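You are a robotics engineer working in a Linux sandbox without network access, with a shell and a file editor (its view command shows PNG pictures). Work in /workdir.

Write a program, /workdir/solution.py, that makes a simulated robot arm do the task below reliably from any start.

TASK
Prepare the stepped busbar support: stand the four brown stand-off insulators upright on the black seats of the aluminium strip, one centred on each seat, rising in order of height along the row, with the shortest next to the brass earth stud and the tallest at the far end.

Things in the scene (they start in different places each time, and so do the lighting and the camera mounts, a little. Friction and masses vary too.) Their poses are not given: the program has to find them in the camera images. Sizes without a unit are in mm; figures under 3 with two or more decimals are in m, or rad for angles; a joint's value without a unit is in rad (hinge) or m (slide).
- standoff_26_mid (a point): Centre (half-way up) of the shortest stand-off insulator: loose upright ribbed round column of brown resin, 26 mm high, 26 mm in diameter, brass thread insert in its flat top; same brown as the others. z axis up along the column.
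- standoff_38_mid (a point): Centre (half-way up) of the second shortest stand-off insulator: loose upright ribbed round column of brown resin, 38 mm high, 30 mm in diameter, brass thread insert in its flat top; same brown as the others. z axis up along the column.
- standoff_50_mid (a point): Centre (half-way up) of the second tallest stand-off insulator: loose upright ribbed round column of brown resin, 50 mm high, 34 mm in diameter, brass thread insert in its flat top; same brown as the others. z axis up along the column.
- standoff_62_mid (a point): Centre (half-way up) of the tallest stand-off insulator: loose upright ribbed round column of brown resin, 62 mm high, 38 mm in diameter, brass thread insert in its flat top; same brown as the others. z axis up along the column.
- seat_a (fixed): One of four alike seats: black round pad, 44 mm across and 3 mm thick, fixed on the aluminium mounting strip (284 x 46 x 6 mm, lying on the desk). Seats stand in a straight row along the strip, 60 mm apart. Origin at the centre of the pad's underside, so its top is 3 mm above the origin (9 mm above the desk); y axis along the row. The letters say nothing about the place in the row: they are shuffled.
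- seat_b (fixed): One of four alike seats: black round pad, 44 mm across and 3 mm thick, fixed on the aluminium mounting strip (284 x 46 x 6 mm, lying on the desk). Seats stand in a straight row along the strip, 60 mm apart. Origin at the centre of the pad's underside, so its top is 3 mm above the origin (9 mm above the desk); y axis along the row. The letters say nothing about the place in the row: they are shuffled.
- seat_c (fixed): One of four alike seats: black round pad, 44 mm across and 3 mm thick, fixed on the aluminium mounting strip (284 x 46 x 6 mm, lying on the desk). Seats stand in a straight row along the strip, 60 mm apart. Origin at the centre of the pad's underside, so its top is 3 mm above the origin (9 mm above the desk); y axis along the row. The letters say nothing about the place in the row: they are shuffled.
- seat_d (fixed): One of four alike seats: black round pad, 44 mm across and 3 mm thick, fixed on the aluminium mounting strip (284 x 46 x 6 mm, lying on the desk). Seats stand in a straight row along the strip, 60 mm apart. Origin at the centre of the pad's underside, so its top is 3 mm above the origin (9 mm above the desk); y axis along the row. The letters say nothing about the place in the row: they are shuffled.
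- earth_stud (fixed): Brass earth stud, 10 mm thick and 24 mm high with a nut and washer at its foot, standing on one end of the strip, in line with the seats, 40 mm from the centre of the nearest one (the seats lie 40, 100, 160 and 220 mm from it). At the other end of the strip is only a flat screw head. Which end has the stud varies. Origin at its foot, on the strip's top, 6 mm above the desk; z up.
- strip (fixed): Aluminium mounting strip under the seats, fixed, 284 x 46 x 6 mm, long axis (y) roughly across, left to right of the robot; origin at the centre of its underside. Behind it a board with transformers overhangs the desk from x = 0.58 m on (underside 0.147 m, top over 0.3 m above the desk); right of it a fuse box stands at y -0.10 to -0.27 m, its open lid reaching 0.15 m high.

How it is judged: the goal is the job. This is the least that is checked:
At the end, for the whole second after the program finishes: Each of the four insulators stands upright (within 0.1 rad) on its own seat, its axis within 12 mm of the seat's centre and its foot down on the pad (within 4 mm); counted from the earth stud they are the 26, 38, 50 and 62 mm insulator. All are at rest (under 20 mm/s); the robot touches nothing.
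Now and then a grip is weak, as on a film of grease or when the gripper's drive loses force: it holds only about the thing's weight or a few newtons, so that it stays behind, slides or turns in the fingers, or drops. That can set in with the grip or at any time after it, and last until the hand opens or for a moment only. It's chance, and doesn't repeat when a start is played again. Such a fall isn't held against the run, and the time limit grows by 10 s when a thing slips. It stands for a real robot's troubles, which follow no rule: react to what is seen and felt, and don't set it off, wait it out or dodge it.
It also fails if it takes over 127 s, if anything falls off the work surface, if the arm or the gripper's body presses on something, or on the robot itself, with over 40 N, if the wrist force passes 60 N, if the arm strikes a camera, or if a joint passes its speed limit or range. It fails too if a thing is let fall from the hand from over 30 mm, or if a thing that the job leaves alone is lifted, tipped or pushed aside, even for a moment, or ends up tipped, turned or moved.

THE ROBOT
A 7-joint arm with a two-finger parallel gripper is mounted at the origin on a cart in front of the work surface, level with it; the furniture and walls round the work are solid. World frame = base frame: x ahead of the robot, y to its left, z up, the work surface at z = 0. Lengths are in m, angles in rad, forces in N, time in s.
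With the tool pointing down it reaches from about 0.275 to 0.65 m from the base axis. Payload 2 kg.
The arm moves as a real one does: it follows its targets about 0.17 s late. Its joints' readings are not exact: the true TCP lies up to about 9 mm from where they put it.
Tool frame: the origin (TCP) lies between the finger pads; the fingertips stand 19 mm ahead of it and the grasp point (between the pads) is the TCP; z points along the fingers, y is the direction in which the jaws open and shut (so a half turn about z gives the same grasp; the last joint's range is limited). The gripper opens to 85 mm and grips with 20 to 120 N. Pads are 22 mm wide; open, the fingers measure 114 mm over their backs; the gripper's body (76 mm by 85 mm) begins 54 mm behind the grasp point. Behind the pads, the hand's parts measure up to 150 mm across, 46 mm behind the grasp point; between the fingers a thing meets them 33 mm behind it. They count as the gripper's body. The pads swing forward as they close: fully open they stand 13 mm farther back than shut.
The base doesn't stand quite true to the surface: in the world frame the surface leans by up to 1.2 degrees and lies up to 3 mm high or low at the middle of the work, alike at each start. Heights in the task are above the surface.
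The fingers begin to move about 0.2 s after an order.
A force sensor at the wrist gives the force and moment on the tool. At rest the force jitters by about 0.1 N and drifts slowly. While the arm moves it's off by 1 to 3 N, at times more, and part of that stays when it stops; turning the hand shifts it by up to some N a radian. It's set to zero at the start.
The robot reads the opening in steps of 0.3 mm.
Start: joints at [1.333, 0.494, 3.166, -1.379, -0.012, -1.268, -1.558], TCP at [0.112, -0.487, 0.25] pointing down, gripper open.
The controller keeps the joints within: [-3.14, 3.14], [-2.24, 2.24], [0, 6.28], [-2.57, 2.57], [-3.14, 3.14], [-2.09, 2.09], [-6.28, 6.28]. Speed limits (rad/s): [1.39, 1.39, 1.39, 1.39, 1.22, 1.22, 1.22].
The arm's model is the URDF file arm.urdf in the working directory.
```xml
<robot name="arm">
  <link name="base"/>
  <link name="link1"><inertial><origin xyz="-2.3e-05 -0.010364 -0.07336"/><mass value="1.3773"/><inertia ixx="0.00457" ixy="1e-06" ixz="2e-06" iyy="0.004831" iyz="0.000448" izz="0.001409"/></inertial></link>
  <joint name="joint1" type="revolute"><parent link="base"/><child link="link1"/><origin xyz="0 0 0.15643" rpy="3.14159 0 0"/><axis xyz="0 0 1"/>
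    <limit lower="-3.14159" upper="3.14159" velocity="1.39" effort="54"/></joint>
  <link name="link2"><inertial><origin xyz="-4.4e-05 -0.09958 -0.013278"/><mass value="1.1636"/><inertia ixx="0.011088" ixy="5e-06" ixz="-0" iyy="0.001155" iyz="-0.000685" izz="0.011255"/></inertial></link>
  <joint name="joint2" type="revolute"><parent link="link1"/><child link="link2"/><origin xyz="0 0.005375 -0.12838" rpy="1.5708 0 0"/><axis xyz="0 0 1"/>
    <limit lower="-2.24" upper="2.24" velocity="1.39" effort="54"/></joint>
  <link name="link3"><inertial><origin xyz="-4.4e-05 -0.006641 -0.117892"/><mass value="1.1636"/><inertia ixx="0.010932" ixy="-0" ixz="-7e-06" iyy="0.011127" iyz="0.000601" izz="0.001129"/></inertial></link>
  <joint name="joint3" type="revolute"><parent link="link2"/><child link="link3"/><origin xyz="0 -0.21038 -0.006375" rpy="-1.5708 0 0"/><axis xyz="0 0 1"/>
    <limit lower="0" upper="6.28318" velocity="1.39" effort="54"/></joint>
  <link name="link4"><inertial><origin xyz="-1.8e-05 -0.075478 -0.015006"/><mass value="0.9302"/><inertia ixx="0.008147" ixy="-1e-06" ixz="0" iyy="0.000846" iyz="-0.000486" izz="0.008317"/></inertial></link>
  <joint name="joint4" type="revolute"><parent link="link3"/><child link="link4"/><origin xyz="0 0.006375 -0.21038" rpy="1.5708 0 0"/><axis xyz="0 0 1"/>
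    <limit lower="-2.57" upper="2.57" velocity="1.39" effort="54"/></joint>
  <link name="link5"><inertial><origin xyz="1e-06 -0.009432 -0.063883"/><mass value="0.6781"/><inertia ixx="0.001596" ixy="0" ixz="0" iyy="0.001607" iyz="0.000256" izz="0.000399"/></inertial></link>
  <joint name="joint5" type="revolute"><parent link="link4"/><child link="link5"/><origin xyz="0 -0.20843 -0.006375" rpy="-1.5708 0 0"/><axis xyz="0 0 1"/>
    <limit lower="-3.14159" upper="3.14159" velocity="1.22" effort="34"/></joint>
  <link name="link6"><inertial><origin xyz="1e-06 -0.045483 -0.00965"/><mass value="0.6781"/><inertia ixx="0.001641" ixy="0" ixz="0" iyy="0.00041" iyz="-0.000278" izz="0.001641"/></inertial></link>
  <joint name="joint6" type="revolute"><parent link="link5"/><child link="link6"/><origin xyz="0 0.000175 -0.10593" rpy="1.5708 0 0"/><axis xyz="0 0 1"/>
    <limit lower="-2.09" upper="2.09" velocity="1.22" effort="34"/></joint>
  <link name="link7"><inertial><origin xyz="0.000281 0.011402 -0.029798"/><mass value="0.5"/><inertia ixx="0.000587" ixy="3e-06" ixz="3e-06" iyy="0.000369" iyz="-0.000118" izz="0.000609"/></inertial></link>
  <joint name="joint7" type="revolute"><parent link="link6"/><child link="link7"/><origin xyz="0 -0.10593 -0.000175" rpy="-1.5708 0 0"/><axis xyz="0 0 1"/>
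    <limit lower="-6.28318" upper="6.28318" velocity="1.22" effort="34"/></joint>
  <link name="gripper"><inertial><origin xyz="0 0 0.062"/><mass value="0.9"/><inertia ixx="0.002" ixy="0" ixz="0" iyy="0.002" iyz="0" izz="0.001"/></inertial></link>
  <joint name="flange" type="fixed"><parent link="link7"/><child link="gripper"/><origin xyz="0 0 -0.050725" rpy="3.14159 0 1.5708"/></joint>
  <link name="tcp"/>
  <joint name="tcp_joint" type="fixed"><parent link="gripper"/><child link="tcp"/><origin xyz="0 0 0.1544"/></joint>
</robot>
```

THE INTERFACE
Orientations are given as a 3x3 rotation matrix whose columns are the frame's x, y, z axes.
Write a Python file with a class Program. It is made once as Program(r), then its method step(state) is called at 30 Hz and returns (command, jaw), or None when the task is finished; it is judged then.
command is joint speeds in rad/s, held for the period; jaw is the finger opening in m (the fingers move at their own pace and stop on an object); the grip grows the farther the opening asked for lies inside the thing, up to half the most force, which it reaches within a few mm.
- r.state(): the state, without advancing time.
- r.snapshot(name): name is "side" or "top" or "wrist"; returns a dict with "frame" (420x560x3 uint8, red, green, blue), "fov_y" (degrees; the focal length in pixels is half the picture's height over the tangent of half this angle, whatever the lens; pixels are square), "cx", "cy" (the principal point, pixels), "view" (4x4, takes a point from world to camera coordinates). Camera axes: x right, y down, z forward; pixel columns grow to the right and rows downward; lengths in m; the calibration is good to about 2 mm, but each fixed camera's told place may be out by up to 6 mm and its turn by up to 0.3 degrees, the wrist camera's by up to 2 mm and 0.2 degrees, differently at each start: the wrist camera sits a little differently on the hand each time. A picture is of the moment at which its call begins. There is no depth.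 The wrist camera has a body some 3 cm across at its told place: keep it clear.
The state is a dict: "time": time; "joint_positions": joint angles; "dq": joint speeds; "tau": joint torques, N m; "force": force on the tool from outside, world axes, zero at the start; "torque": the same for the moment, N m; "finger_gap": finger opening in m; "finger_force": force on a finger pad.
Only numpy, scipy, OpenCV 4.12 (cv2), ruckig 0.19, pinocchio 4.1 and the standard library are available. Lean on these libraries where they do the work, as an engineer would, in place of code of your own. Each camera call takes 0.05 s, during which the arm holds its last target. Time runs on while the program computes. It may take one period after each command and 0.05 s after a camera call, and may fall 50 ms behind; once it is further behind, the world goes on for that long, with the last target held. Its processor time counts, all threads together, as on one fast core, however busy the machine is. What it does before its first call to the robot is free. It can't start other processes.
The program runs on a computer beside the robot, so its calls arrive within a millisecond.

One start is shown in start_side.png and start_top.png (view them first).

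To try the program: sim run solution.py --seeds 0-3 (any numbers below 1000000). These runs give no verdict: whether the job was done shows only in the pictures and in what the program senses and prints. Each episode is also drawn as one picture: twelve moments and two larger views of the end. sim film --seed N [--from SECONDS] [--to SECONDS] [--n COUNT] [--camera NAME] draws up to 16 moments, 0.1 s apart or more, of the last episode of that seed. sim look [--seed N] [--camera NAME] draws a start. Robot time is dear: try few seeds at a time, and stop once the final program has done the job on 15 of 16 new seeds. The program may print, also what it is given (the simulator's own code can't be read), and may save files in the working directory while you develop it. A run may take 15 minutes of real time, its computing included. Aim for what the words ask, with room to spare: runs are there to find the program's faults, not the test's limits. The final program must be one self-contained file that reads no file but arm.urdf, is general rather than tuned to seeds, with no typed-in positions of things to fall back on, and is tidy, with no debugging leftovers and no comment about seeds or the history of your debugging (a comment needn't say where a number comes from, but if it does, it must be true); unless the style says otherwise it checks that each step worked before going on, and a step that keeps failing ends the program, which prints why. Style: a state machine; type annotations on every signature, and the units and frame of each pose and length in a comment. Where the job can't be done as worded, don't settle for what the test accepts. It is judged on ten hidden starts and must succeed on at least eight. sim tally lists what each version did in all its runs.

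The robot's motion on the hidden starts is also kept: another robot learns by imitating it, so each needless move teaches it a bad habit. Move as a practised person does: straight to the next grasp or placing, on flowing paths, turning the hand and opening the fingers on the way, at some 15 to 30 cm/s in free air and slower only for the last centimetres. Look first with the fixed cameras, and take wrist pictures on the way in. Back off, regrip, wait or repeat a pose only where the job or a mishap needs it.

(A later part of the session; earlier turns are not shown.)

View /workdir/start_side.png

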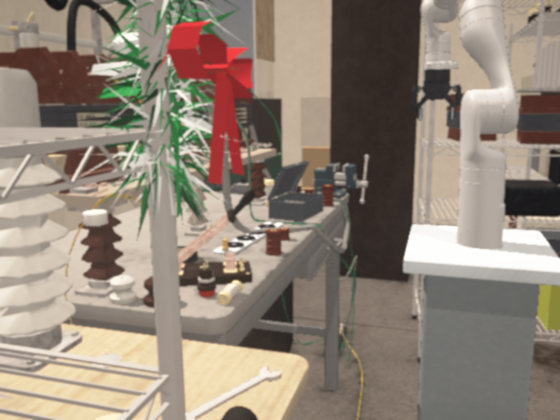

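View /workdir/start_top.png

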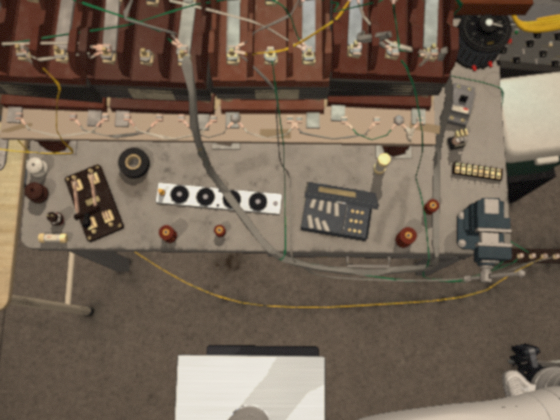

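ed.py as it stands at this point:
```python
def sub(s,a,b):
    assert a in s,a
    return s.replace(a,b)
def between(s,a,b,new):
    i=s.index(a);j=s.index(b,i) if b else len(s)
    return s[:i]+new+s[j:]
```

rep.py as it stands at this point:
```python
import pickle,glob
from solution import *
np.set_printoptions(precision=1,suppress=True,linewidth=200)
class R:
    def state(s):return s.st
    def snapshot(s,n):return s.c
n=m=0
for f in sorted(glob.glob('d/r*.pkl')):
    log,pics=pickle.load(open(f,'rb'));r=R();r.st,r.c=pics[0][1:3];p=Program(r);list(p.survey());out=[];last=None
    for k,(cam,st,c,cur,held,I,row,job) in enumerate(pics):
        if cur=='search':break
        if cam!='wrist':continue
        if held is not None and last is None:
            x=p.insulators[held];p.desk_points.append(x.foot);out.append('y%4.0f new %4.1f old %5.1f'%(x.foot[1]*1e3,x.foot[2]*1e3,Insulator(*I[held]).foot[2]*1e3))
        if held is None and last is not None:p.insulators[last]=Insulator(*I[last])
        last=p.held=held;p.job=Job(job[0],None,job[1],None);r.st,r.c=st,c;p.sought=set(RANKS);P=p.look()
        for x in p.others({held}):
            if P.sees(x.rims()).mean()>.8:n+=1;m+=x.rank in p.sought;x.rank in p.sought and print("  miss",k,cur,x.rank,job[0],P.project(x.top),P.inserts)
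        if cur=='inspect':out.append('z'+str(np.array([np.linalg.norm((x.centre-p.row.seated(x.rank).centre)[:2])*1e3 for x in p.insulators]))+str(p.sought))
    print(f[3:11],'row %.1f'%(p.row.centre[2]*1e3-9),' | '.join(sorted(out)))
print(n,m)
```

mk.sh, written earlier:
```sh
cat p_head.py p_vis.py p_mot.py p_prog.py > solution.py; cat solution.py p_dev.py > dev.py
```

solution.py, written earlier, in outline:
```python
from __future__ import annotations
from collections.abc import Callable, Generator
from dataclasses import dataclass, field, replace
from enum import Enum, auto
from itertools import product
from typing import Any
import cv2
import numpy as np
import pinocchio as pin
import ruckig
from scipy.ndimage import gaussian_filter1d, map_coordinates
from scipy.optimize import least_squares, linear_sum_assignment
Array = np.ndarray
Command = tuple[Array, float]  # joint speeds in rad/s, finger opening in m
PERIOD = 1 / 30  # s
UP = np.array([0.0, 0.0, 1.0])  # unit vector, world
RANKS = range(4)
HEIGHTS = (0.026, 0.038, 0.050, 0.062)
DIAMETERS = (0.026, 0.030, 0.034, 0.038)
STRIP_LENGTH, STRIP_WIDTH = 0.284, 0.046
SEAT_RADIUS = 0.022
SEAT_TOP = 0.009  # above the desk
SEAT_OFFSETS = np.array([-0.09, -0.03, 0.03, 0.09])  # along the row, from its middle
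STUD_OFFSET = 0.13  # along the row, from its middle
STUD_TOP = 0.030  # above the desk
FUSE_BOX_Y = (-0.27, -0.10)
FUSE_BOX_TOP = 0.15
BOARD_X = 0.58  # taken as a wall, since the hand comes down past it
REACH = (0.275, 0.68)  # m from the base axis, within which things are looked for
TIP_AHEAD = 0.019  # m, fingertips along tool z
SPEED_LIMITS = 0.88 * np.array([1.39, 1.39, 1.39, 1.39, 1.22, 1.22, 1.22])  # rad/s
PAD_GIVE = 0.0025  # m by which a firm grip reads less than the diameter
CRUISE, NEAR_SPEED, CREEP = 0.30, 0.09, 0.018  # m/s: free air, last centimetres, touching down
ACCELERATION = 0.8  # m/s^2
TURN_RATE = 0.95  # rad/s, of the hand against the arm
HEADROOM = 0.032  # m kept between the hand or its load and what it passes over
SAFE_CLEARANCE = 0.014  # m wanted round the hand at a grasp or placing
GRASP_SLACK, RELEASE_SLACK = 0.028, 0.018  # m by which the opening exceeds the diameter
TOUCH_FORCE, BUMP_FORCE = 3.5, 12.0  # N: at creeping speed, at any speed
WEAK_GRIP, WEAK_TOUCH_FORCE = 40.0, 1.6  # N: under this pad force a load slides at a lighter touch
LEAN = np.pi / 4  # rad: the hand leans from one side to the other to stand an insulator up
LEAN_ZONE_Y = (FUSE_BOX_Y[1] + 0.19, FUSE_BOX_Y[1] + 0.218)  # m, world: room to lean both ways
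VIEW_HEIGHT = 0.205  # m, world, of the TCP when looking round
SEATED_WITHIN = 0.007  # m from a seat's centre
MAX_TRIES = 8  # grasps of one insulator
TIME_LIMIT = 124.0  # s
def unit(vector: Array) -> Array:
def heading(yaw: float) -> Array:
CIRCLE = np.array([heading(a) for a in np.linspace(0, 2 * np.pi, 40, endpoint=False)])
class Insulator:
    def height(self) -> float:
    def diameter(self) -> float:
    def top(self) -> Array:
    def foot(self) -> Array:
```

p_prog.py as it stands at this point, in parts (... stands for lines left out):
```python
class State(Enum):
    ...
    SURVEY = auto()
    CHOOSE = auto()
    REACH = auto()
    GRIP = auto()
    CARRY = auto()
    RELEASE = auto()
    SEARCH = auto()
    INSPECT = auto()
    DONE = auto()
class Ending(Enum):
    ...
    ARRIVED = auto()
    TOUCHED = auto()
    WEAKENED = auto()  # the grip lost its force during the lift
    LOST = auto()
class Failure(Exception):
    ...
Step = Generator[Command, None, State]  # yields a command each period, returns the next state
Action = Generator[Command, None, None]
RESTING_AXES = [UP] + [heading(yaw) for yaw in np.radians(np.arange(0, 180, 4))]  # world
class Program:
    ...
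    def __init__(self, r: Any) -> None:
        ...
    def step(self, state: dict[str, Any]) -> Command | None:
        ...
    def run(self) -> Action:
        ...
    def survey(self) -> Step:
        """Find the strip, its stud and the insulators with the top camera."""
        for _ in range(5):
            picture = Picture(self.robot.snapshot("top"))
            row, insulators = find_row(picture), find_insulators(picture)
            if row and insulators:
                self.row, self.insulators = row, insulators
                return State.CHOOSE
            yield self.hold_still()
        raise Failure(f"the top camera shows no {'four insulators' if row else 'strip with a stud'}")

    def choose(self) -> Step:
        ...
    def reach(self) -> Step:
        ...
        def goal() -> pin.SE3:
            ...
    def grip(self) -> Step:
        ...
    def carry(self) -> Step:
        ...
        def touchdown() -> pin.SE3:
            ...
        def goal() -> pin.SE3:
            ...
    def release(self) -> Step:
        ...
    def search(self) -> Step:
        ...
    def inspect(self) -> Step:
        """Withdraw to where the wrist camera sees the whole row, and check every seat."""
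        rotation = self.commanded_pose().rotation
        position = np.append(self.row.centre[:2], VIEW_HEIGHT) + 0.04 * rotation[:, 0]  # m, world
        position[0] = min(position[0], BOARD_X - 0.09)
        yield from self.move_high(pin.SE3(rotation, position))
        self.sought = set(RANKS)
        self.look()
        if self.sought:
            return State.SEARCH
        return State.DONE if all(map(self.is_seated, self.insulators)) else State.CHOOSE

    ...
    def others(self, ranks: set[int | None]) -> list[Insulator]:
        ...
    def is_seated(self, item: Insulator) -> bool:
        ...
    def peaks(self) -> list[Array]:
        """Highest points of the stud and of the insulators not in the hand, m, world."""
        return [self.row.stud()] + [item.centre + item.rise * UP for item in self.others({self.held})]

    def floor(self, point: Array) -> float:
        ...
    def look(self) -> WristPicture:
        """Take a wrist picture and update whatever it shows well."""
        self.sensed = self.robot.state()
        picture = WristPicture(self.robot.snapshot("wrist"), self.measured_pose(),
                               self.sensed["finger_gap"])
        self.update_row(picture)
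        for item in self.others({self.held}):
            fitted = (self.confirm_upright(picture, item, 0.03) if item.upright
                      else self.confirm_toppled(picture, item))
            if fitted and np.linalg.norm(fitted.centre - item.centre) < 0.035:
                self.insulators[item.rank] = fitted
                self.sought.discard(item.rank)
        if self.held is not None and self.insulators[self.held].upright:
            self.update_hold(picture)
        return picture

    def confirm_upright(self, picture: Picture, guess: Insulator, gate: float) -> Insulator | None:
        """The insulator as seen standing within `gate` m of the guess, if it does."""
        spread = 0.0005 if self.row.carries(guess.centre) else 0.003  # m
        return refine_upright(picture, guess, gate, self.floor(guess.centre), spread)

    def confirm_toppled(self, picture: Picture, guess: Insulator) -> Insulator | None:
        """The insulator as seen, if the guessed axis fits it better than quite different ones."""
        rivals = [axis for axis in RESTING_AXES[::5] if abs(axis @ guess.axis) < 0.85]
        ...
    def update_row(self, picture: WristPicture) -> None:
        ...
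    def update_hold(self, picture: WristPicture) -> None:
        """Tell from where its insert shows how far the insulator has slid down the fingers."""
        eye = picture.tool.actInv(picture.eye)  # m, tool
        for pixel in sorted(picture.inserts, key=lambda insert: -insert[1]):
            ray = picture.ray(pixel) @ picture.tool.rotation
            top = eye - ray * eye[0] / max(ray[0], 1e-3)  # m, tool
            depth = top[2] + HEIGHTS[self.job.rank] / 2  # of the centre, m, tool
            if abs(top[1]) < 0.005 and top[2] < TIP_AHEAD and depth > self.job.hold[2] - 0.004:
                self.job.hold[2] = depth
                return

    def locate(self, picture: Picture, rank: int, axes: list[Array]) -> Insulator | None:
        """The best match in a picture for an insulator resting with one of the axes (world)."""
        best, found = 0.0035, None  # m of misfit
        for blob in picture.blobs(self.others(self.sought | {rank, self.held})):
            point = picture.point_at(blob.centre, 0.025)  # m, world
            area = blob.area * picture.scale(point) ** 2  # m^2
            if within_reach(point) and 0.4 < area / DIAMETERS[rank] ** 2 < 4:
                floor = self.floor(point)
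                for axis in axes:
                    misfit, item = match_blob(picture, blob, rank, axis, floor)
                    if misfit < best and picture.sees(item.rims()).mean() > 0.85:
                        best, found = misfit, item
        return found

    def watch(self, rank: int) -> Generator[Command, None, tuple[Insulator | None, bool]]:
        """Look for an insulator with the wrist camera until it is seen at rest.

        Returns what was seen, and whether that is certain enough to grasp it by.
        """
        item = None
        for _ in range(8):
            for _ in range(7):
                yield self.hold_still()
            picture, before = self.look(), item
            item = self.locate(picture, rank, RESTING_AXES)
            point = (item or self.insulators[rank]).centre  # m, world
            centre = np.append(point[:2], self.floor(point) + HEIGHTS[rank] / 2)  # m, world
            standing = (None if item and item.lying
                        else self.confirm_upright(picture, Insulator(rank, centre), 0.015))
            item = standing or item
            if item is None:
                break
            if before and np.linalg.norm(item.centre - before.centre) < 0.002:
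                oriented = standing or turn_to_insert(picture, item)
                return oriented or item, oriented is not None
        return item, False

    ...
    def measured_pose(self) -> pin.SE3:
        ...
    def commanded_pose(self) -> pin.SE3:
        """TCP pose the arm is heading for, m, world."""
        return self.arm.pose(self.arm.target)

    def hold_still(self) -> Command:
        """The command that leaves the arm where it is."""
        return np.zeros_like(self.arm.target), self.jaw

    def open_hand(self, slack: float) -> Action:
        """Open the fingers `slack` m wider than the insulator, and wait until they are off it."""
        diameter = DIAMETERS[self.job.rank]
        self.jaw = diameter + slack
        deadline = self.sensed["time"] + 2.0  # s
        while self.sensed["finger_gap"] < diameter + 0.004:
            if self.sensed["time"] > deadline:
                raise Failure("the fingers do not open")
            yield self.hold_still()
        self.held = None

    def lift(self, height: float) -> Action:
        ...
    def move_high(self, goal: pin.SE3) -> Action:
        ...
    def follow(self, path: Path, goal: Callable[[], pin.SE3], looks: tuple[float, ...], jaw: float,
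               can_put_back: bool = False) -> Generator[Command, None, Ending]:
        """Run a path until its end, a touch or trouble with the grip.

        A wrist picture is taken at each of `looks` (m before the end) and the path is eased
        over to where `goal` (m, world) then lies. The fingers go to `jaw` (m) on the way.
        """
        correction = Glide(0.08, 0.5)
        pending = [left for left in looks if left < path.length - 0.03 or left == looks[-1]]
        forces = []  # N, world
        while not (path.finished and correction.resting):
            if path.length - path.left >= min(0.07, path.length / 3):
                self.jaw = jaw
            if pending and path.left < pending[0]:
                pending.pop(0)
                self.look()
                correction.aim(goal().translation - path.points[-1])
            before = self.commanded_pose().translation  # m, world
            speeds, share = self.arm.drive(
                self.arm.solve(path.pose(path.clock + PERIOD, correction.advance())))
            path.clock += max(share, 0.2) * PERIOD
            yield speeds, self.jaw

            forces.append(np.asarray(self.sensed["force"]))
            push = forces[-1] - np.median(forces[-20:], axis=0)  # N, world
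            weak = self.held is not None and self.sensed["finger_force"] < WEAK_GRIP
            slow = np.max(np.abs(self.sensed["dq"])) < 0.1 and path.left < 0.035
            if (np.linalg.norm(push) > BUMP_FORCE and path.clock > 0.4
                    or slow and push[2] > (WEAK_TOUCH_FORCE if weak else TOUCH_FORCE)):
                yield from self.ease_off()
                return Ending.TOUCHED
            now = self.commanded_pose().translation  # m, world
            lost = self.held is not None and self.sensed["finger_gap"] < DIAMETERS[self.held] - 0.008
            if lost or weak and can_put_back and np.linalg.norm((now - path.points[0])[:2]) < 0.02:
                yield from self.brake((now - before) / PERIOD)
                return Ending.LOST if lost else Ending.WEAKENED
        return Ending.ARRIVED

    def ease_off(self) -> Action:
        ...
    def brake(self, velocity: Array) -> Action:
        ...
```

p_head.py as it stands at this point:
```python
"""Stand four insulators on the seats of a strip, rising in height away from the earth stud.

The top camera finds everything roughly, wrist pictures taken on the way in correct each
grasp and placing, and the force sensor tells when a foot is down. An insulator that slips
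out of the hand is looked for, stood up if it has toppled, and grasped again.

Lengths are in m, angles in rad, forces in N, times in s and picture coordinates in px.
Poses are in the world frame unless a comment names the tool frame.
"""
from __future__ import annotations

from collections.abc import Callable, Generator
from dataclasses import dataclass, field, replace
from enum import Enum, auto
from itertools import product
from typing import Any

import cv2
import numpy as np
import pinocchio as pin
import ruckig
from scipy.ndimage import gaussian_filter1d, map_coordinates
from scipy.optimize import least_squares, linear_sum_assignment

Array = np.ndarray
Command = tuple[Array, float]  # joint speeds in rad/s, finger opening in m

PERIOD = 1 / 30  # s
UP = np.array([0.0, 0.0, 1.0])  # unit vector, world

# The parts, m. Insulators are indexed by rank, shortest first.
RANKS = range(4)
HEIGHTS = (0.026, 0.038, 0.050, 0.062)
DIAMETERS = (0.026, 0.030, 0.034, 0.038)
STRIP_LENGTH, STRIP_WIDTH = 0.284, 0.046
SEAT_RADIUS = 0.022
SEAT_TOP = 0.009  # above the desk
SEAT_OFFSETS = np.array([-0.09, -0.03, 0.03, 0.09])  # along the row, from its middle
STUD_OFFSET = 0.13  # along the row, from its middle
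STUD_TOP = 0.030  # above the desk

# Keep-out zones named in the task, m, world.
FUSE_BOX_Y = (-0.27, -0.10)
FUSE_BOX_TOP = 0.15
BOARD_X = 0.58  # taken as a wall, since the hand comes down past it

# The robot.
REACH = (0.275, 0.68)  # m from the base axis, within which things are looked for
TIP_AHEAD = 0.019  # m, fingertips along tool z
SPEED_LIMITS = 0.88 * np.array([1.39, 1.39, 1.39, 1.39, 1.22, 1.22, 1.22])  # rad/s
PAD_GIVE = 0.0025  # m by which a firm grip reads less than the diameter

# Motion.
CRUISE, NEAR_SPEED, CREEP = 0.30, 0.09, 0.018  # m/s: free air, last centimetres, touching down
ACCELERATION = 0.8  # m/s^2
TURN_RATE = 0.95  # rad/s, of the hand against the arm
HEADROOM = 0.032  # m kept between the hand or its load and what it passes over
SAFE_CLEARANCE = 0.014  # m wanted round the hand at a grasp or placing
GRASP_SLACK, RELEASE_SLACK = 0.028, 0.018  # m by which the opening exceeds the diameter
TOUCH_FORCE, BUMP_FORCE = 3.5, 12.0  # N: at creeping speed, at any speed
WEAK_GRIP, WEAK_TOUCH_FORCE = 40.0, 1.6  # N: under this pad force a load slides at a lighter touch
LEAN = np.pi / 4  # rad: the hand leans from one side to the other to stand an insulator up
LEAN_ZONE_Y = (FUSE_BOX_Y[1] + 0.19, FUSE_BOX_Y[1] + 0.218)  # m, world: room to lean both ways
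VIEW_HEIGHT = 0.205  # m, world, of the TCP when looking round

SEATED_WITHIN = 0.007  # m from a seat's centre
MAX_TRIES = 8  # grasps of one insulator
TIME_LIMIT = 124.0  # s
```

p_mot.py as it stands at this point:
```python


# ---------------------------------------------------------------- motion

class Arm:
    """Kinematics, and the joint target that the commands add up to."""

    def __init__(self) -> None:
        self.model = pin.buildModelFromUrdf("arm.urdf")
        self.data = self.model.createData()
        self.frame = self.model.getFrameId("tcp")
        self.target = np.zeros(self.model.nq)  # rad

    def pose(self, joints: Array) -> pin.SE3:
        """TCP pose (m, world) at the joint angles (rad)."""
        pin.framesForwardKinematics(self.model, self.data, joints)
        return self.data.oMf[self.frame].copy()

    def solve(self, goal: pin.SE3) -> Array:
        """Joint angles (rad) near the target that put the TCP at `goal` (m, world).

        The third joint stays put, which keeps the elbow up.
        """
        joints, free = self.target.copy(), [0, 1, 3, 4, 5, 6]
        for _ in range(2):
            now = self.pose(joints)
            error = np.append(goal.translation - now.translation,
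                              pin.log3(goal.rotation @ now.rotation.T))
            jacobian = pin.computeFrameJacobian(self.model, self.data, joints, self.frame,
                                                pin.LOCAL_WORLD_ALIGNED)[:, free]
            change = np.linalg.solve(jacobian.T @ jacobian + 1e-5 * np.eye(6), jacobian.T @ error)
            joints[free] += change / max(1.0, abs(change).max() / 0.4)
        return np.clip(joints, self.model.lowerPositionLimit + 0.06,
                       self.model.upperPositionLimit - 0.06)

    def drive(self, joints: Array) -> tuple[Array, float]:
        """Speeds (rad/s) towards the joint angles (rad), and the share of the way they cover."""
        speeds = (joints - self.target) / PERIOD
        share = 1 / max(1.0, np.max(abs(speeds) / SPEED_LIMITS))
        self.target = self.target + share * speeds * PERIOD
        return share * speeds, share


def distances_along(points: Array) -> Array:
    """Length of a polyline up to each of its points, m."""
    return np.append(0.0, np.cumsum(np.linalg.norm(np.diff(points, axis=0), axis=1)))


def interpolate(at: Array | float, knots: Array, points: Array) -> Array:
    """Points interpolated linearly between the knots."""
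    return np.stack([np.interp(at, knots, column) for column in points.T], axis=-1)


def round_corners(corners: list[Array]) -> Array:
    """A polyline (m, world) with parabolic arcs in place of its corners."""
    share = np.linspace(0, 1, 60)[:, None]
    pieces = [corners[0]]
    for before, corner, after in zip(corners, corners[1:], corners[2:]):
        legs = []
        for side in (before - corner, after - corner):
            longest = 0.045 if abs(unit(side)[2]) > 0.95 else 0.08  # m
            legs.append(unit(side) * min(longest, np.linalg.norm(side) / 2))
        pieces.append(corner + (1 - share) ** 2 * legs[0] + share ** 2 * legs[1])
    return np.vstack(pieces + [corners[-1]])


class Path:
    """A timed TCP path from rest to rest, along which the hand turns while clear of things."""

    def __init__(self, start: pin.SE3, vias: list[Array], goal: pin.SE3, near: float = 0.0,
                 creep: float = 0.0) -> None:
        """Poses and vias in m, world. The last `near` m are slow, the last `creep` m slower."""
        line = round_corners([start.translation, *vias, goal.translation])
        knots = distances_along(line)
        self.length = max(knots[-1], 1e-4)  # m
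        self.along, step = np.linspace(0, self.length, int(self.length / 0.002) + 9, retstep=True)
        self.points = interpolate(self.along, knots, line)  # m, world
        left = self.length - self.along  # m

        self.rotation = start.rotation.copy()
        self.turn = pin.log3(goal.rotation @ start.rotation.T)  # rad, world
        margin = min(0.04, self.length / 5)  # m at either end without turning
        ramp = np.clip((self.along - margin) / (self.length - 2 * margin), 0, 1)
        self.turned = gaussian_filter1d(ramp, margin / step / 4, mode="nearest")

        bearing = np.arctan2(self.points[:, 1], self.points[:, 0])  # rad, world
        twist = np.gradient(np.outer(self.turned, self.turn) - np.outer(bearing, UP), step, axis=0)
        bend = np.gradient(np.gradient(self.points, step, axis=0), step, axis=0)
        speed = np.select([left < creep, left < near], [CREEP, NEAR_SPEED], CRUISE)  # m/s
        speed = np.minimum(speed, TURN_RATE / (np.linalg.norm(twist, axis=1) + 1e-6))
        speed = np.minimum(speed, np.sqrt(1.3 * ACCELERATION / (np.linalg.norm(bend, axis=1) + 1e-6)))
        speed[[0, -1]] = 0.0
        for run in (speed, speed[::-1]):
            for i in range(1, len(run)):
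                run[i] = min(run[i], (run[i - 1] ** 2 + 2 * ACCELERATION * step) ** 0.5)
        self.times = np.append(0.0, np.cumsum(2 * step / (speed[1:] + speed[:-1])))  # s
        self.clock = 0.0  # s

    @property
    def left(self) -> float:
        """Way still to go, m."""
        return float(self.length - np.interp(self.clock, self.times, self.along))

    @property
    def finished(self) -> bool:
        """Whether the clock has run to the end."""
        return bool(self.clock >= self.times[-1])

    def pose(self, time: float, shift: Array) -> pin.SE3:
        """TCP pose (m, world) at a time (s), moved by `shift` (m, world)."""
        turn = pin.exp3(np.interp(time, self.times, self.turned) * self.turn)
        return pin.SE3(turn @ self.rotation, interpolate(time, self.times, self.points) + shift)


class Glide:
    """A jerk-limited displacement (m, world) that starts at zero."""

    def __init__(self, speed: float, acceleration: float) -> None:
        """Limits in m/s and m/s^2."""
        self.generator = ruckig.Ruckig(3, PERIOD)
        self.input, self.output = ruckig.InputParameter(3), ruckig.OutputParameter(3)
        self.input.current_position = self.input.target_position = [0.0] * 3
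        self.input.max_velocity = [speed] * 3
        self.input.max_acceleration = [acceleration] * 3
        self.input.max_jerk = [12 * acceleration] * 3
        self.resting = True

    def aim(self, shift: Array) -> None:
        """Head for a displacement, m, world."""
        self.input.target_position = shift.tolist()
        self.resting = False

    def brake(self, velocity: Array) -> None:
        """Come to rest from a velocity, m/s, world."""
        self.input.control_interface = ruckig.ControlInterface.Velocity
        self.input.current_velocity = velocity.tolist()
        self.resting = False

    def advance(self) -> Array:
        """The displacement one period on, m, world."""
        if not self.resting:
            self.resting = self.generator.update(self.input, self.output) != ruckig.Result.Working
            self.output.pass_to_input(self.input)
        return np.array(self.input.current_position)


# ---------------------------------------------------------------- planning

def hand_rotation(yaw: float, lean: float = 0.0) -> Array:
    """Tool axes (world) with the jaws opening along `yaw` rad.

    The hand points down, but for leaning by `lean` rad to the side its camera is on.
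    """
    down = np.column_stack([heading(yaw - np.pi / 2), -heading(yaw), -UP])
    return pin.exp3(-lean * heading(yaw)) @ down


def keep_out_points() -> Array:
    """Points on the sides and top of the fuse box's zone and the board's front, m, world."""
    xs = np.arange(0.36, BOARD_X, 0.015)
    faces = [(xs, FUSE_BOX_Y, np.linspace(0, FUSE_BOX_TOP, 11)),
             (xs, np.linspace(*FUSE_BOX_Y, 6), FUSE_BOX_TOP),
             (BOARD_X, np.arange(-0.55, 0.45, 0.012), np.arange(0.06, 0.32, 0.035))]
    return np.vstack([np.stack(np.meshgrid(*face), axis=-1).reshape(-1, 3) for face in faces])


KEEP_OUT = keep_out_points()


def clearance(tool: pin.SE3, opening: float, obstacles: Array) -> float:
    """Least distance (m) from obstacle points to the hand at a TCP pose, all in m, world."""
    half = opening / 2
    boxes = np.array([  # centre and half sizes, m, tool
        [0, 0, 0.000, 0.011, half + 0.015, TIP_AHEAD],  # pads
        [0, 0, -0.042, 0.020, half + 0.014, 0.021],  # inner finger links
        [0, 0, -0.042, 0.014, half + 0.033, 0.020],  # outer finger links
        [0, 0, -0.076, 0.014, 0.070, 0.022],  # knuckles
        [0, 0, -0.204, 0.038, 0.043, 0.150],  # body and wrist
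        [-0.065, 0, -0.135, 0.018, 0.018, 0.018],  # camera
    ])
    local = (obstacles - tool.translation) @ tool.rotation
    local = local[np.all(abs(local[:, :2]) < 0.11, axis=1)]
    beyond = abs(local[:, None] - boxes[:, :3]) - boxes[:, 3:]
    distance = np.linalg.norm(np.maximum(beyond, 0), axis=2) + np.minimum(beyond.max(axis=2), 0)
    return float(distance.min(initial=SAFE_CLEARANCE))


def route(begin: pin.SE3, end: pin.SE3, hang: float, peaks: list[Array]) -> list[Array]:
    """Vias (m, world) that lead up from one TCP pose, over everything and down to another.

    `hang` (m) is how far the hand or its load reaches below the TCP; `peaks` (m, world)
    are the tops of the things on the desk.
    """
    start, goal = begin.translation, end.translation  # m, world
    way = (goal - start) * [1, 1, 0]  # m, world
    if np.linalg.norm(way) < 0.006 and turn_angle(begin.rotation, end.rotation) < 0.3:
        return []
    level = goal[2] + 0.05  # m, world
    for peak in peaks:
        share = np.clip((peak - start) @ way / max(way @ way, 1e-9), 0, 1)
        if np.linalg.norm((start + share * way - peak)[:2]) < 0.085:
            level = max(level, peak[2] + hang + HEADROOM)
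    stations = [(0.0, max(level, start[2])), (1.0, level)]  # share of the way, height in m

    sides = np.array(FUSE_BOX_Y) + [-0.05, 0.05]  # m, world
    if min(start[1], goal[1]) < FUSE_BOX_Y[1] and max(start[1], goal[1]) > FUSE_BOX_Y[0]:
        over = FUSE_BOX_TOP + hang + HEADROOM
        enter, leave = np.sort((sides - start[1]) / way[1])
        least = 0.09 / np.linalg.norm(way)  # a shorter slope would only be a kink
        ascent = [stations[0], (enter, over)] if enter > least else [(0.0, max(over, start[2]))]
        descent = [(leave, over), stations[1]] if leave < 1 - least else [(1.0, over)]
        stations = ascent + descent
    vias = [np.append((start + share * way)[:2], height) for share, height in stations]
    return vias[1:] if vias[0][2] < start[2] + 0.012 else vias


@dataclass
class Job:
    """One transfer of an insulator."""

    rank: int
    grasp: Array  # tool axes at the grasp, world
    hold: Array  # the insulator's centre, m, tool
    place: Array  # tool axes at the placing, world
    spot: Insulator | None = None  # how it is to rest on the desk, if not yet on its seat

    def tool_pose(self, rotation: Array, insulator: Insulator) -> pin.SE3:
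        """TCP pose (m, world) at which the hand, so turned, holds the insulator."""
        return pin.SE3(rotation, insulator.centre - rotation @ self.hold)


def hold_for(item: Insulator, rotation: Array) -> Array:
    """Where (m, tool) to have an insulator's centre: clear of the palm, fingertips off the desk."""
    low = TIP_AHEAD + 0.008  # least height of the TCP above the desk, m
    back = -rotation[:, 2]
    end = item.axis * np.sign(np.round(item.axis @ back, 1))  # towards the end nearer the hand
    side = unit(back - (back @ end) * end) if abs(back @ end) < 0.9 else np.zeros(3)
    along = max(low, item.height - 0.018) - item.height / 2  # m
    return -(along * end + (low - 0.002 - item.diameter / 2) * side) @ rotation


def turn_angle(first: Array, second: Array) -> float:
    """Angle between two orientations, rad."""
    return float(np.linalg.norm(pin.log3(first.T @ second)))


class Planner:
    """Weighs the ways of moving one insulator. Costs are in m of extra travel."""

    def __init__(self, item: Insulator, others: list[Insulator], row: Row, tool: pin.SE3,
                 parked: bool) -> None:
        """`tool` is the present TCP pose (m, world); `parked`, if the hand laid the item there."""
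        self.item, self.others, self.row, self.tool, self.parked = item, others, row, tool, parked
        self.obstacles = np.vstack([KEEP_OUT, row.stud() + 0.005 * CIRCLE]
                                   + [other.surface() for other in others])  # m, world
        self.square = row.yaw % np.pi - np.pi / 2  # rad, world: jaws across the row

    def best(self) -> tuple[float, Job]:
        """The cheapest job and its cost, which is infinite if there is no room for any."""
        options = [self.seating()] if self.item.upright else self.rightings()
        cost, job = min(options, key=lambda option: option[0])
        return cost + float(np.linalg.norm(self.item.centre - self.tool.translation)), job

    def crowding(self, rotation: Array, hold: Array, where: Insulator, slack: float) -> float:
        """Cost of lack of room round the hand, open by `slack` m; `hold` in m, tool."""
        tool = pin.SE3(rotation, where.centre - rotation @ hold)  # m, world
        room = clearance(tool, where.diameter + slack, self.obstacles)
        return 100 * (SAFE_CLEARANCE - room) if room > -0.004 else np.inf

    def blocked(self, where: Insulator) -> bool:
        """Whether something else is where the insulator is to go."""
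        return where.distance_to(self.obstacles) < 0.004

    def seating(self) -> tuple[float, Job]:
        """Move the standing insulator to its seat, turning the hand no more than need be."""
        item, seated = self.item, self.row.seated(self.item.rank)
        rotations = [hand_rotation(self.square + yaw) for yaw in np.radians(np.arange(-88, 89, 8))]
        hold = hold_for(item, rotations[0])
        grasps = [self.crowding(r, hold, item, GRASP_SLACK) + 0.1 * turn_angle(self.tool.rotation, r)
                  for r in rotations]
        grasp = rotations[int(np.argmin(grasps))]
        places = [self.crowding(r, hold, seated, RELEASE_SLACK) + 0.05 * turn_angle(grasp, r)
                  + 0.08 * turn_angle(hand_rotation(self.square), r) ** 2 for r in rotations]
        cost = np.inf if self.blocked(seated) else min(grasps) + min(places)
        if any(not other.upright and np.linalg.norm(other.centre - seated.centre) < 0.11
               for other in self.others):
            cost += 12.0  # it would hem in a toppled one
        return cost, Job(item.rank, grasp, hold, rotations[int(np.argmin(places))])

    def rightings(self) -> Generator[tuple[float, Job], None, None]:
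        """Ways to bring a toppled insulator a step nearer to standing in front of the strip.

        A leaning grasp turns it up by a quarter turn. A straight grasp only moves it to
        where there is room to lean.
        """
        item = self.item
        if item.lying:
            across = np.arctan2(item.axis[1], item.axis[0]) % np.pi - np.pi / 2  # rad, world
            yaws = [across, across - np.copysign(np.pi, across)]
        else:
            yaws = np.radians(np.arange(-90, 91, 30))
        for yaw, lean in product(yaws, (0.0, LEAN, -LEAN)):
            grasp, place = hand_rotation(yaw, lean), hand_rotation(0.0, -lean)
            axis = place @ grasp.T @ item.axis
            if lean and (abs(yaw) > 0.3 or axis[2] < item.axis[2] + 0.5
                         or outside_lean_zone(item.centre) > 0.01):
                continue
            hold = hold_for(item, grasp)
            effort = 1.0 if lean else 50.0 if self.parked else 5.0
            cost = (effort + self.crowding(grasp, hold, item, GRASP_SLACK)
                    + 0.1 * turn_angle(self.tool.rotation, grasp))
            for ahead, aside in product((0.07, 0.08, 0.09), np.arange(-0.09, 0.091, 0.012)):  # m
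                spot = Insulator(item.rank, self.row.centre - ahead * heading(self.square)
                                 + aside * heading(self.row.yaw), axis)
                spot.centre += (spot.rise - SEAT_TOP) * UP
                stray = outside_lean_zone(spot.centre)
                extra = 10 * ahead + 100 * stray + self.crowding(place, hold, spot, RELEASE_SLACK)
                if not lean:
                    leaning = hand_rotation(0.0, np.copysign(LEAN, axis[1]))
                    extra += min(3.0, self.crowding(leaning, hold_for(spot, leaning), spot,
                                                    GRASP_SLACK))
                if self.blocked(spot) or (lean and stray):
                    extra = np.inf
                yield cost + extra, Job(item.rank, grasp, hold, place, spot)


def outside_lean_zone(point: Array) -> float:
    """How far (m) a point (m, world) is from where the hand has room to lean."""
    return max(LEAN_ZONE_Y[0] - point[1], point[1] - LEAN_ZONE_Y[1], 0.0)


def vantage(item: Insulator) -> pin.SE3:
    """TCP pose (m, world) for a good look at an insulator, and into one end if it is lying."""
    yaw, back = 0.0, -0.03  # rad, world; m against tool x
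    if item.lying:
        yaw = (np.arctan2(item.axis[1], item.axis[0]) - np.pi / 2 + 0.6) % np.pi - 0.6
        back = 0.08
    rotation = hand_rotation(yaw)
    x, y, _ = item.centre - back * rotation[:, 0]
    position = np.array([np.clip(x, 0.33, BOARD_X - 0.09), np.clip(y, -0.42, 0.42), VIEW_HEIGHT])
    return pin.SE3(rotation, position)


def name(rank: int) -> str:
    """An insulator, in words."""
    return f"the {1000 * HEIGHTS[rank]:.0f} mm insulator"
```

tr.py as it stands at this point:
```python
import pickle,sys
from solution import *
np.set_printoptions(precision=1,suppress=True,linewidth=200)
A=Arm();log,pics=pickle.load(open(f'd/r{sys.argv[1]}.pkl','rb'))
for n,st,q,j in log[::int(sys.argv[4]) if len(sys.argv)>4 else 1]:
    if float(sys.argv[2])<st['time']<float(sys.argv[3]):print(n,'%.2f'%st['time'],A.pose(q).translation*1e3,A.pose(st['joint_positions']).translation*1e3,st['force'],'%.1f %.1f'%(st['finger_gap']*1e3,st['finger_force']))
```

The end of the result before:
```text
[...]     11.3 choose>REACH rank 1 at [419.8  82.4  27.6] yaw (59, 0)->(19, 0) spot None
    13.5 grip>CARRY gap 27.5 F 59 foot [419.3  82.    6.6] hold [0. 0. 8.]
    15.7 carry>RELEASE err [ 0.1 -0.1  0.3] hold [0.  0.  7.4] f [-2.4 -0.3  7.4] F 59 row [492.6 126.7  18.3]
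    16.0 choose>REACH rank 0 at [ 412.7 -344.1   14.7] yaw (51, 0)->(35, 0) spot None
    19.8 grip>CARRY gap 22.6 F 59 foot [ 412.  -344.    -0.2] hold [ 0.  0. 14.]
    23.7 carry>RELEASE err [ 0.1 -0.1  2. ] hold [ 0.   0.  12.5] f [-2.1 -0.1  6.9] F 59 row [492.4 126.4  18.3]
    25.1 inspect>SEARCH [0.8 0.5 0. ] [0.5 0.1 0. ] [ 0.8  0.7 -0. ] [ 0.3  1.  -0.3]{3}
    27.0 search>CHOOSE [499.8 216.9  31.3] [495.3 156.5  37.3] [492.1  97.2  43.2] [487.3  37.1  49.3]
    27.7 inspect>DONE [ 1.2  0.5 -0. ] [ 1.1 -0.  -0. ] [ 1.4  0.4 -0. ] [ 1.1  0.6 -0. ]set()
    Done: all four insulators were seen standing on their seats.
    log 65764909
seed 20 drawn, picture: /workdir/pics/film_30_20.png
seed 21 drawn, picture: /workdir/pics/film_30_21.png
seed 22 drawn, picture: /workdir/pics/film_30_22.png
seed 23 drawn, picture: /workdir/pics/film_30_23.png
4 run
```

```bash
cd /workdir; python3 - <<'E'
from ed import *
s=open('p_prog.py').read()
s=between(s,"        rotation = self.commanded_pose().rotation\n        position","        self.sought = set(RANKS)",'''        rotation, along = self.commanded_pose().rotation, heading(self.row.yaw)
        away_from_camera = along * np.sign(along @ rotation[:, 0])
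        position = self.row.centre + 0.07 * away_from_camera + 0.24 * UP  # m, world
        position[0] = min(position[0], BOARD_X - 0.09)
        yield from self.move_high(pin.SE3(rotation, position))
        yield from self.pause(ARM_LAG)
''')
s=sub(s,'''            for _ in range(7):
                yield self.hold_still()
''','''            yield from self.pause(0.25)
''')
s=sub(s,"    def open_hand(",'''    def pause(self, duration: float) -> Action:
        """Hold still for `duration` s."""
        for _ in range(round(duration / PERIOD)):
            yield self.hold_still()

    def open_hand(''')
s=between(s,"        for item in self.others({self.held}):\n            fitted","    def confirm_upright",'''        if self.held is not None and self.insulators[self.held].upright:
            self.update_hold(picture)
        for item in self.others({self.held}):
            gate = 0.012 if item.sightings or self.is_seated(item) else 0.03  # m
            fitted = (self.confirm_upright(picture, item, gate) if item.upright
                      else self.confirm_toppled(picture, item))
            if fitted and np.linalg.norm(fitted.centre - item.centre) < 0.035:
                self.insulators[item.rank] = fitted
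                self.sought.discard(item.rank)
        return picture

''')
s=between(s,'        """Tell from where its insert shows',"    def locate(",'''        """Tell from where its insert shows how far the insulator has slid down the fingers.

        That insert is struck from the picture, lest it be taken for another insulator's.
        """
        eye = picture.tool.actInv(picture.eye)  # m, tool
        for pixel in sorted(picture.inserts, key=lambda insert: -insert[1]):
            ray = picture.ray(pixel) @ picture.tool.rotation
            top = eye - ray * eye[0] / max(ray[0], 1e-3)  # m, tool
            depth = top[2] + HEIGHTS[self.job.rank] / 2  # of the centre, m, tool
            if abs(top[1]) < 0.005 and top[2] < TIP_AHEAD and depth > self.job.hold[2] - 0.008:
                self.job.hold[2] = max(depth, self.job.hold[2] - 0.001)
                picture.inserts = [other for other in picture.inserts if other is not pixel]
                return

''')
s=sub(s,'''        raise Failure(f"the top camera shows no {'four insulators' if row else 'strip with a stud'}")''','''        missing = "four insulators" if row else "the strip with its stud"
        raise Failure(f"the top camera does not show {missing}")''')
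s=sub(s,"        return [self.row.stud()] + [item.centre + item.rise * UP for item in self.others({self.held})]","        tops = [item.centre + item.rise * UP for item in self.others({self.held})]\n        return [self.row.stud(), *tops]")
s=sub(s,'lost = self.held is not None and self.sensed["finger_gap"] < DIAMETERS[self.held] - 0.008','lost = (self.held is not None\n                    and self.sensed["finger_gap"] < DIAMETERS[self.held] - 0.008)')
open('p_prog.py','w').write(s)
s=open('p_head.py').read()
s=sub(s,"TIP_AHEAD =","ARM_LAG = 0.17  # s\nTIP_AHEAD =")
open('p_head.py','w').write(s)
s=open('p_mot.py').read()
s=sub(s,"        speed = np.minimum(speed, np.sqrt(1.3 * ACCELERATION / (np.linalg.norm(bend, axis=1) + 1e-6)))","        curvature = np.linalg.norm(bend, axis=1) + 1e-6  # 1/m\n        speed = np.minimum(speed, np.sqrt(1.3 * ACCELERATION / curvature))")
s=sub(s,"GRASP_SLACK) + 0.1 * turn_angle(self.tool.rotation, r)\n                  for r","GRASP_SLACK)\n                  + 0.1 * turn_angle(self.tool.rotation, r) for r")
open('p_mot.py','w').write(s)
E
sh mk.sh; python3 rep.py | cut -c1-200 | tail -42
cat > pl.py <<'E'
import pickle,sys
from solution import *
A=Arm();log,pics=pickle.load(open(f'd/r{sys.argv[1]}.pkl','rb'))
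t=np.array([l[1]['time'] for l in log]);P=np.array([A.pose(l[1]['joint_positions']).translation for l in log]);v=np.linalg.norm(np.gradient(P,t,axis=0),axis=1)
im=np.full((900,1500,3),255,'u1')
def L(x,y,c):cv2.polylines(im,[np.c_[x,y].astype('i4')],0,c,1,16)
L(t*60,380-v*1000,(0,0,0));L(t*60,t*0+80,(0,0,255));L(t*60,t*0+230,(0,0,255));L(500-P[:,1]*1800,880-P[:,2]*1800,(200,0,0));cv2.rectangle(im,(680,880),(986,610),(0,0,255))
cv2.imwrite('m.png',im)
E
python3 pl.py 66480431
```

View /workdir/m.png

```text
  miss 6 reach 3 3 [191.5  31.5] [array([284.9, 269.9]), array([154.4, 219.5])]
65764909 row 9.3 y  82 new  6.6 old   6.6 | y 182 new  8.2 old   8.2 | y-344 new -0.2 old  -0.2 | y-381 new  1.9 old   1.9 | z[1.  0.6 1.1 1. ]{3}
66480431 row 5.4 y  46 new  6.5 old   6.5 | y 227 new  8.5 old   8.5 | y-350 new  0.6 old   0.6 | y-397 new  0.1 old   0.1 | z[1.5 1.2 0.7 0.5]set()
67254574 row 6.6 y-360 new  1.9 old   1.9
  miss 5 carry 2 1 [231.5  22.8] [array([131.7, 270.5])]
  miss 6 reach 2 3 [191.4  33. ] [array([286.4, 274. ])]
69802626 row 7.6 y  42 new  6.6 old   6.7 | y 211 new 10.0 old   7.6 | y-346 new -0.1 old  -1.3 | y-363 new  1.9 old  -1.1 | z[0.8 1.3 0.7 0.7]set()
  miss 16 carry 1 2 [291.4 290. ] [array([273.7, 122.8])]
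72859275 row 6.5 y  61 new  6.8 old   4.9 | y 163 new  7.6 old   8.8 | y-339 new -1.8 old   1.4 | y-365 new  0.9 old   0.4 | z[1.2 1.5 2.8 2.2]set()
73330489 row 2.5 y-356 new  1.4 old -11.5
74960695 row 8.1 y  33 new  4.4 old   4.4 | y  37 new 16.9 old  17.1 | y 197 new  6.7 old   6.7 | y-348 new -1.2 old  -1.4 | y-370 new  0.0 old   0.0 | z[1.  0.3 1.  2.1]{3}
75875080 row 5.2 y  28 new  6.1 old   4.1 | y 220 new  8.9 old   9.8 | y-351 new  1.0 old  -0.6 | y-364 new  0.8 old   2.8 | z[0.4 0.8 0.3 0.3]set()
  miss 19 carry 0 1 [290.8 266.3] [array([273.8, 100.8])]
76678815 row 4.8 y  23 new  4.9 old   3.4 | y 193 new  5.9 old   5.4 | y-336 new  0.8 old  -0.5 | y-386 new  0.1 old  -1.9 | z[1.3 1.  1.2 1.3]set()
  miss 5 carry 1 2 [302.2  29.4] [array([ 97.7, 223.9])]
  miss 6 reach 1 1 [298.7  31.5] [array([284.8, 270.6]), array([ 21.2, 264.7])]
76914015 row 5.2 y  29 new  6.2 old   5.6 | y 206 new  6.7 old   8.6 | y-385 new  0.7 old  -0.1
76939626 row 0.0 y-352 new  0.0 old   0.0
77703777 row 4.5 y  65 new  6.0 old   3.8 | y 208 new  9.1 old   7.3 | y-331 new -2.3 old  -2.7 | y-372 new  1.1 old  -1.4 | z[1.1 1.5 2.1 1.7]set()
78925682 row 3.8 y  83 new  4.7 old   3.7 | y 207 new  6.3 old   7.2 | y-336 new -1.1 old  -1.5 | y-385 new -0.5 old  -3.6 | z[1.3 1.6 0.9 1.5]set()
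  miss 1 reach 0 0 [433.7 206.7] [array([385.6, 144.9])]
  miss 2 reach 0 0 [355.  216.3] [array([282.4, 146.8])]
  miss 5 reach 3 0 [ 79.5 174.4] [array([279.7, 276.4]), array([ 82.1, 173.7])]
79405000 row 0.0 y-374 new  0.0 old   0.0
79723326 row 3.5 y  47 new  5.3 old   5.3 | y  47 new  5.5 old   5.5 | y 229 new  7.6 old   7.6 | y-341 new -2.1 old  -2.2 | y-369 new  0.6 old   0.6 | z[0.8 0.1 0.8 1.4]set()
79748751 row 7.3 y-373 new  1.9 old   1.9
79888049 row 0.0 y-396 new -0.4 old  -3.0
325 10
```

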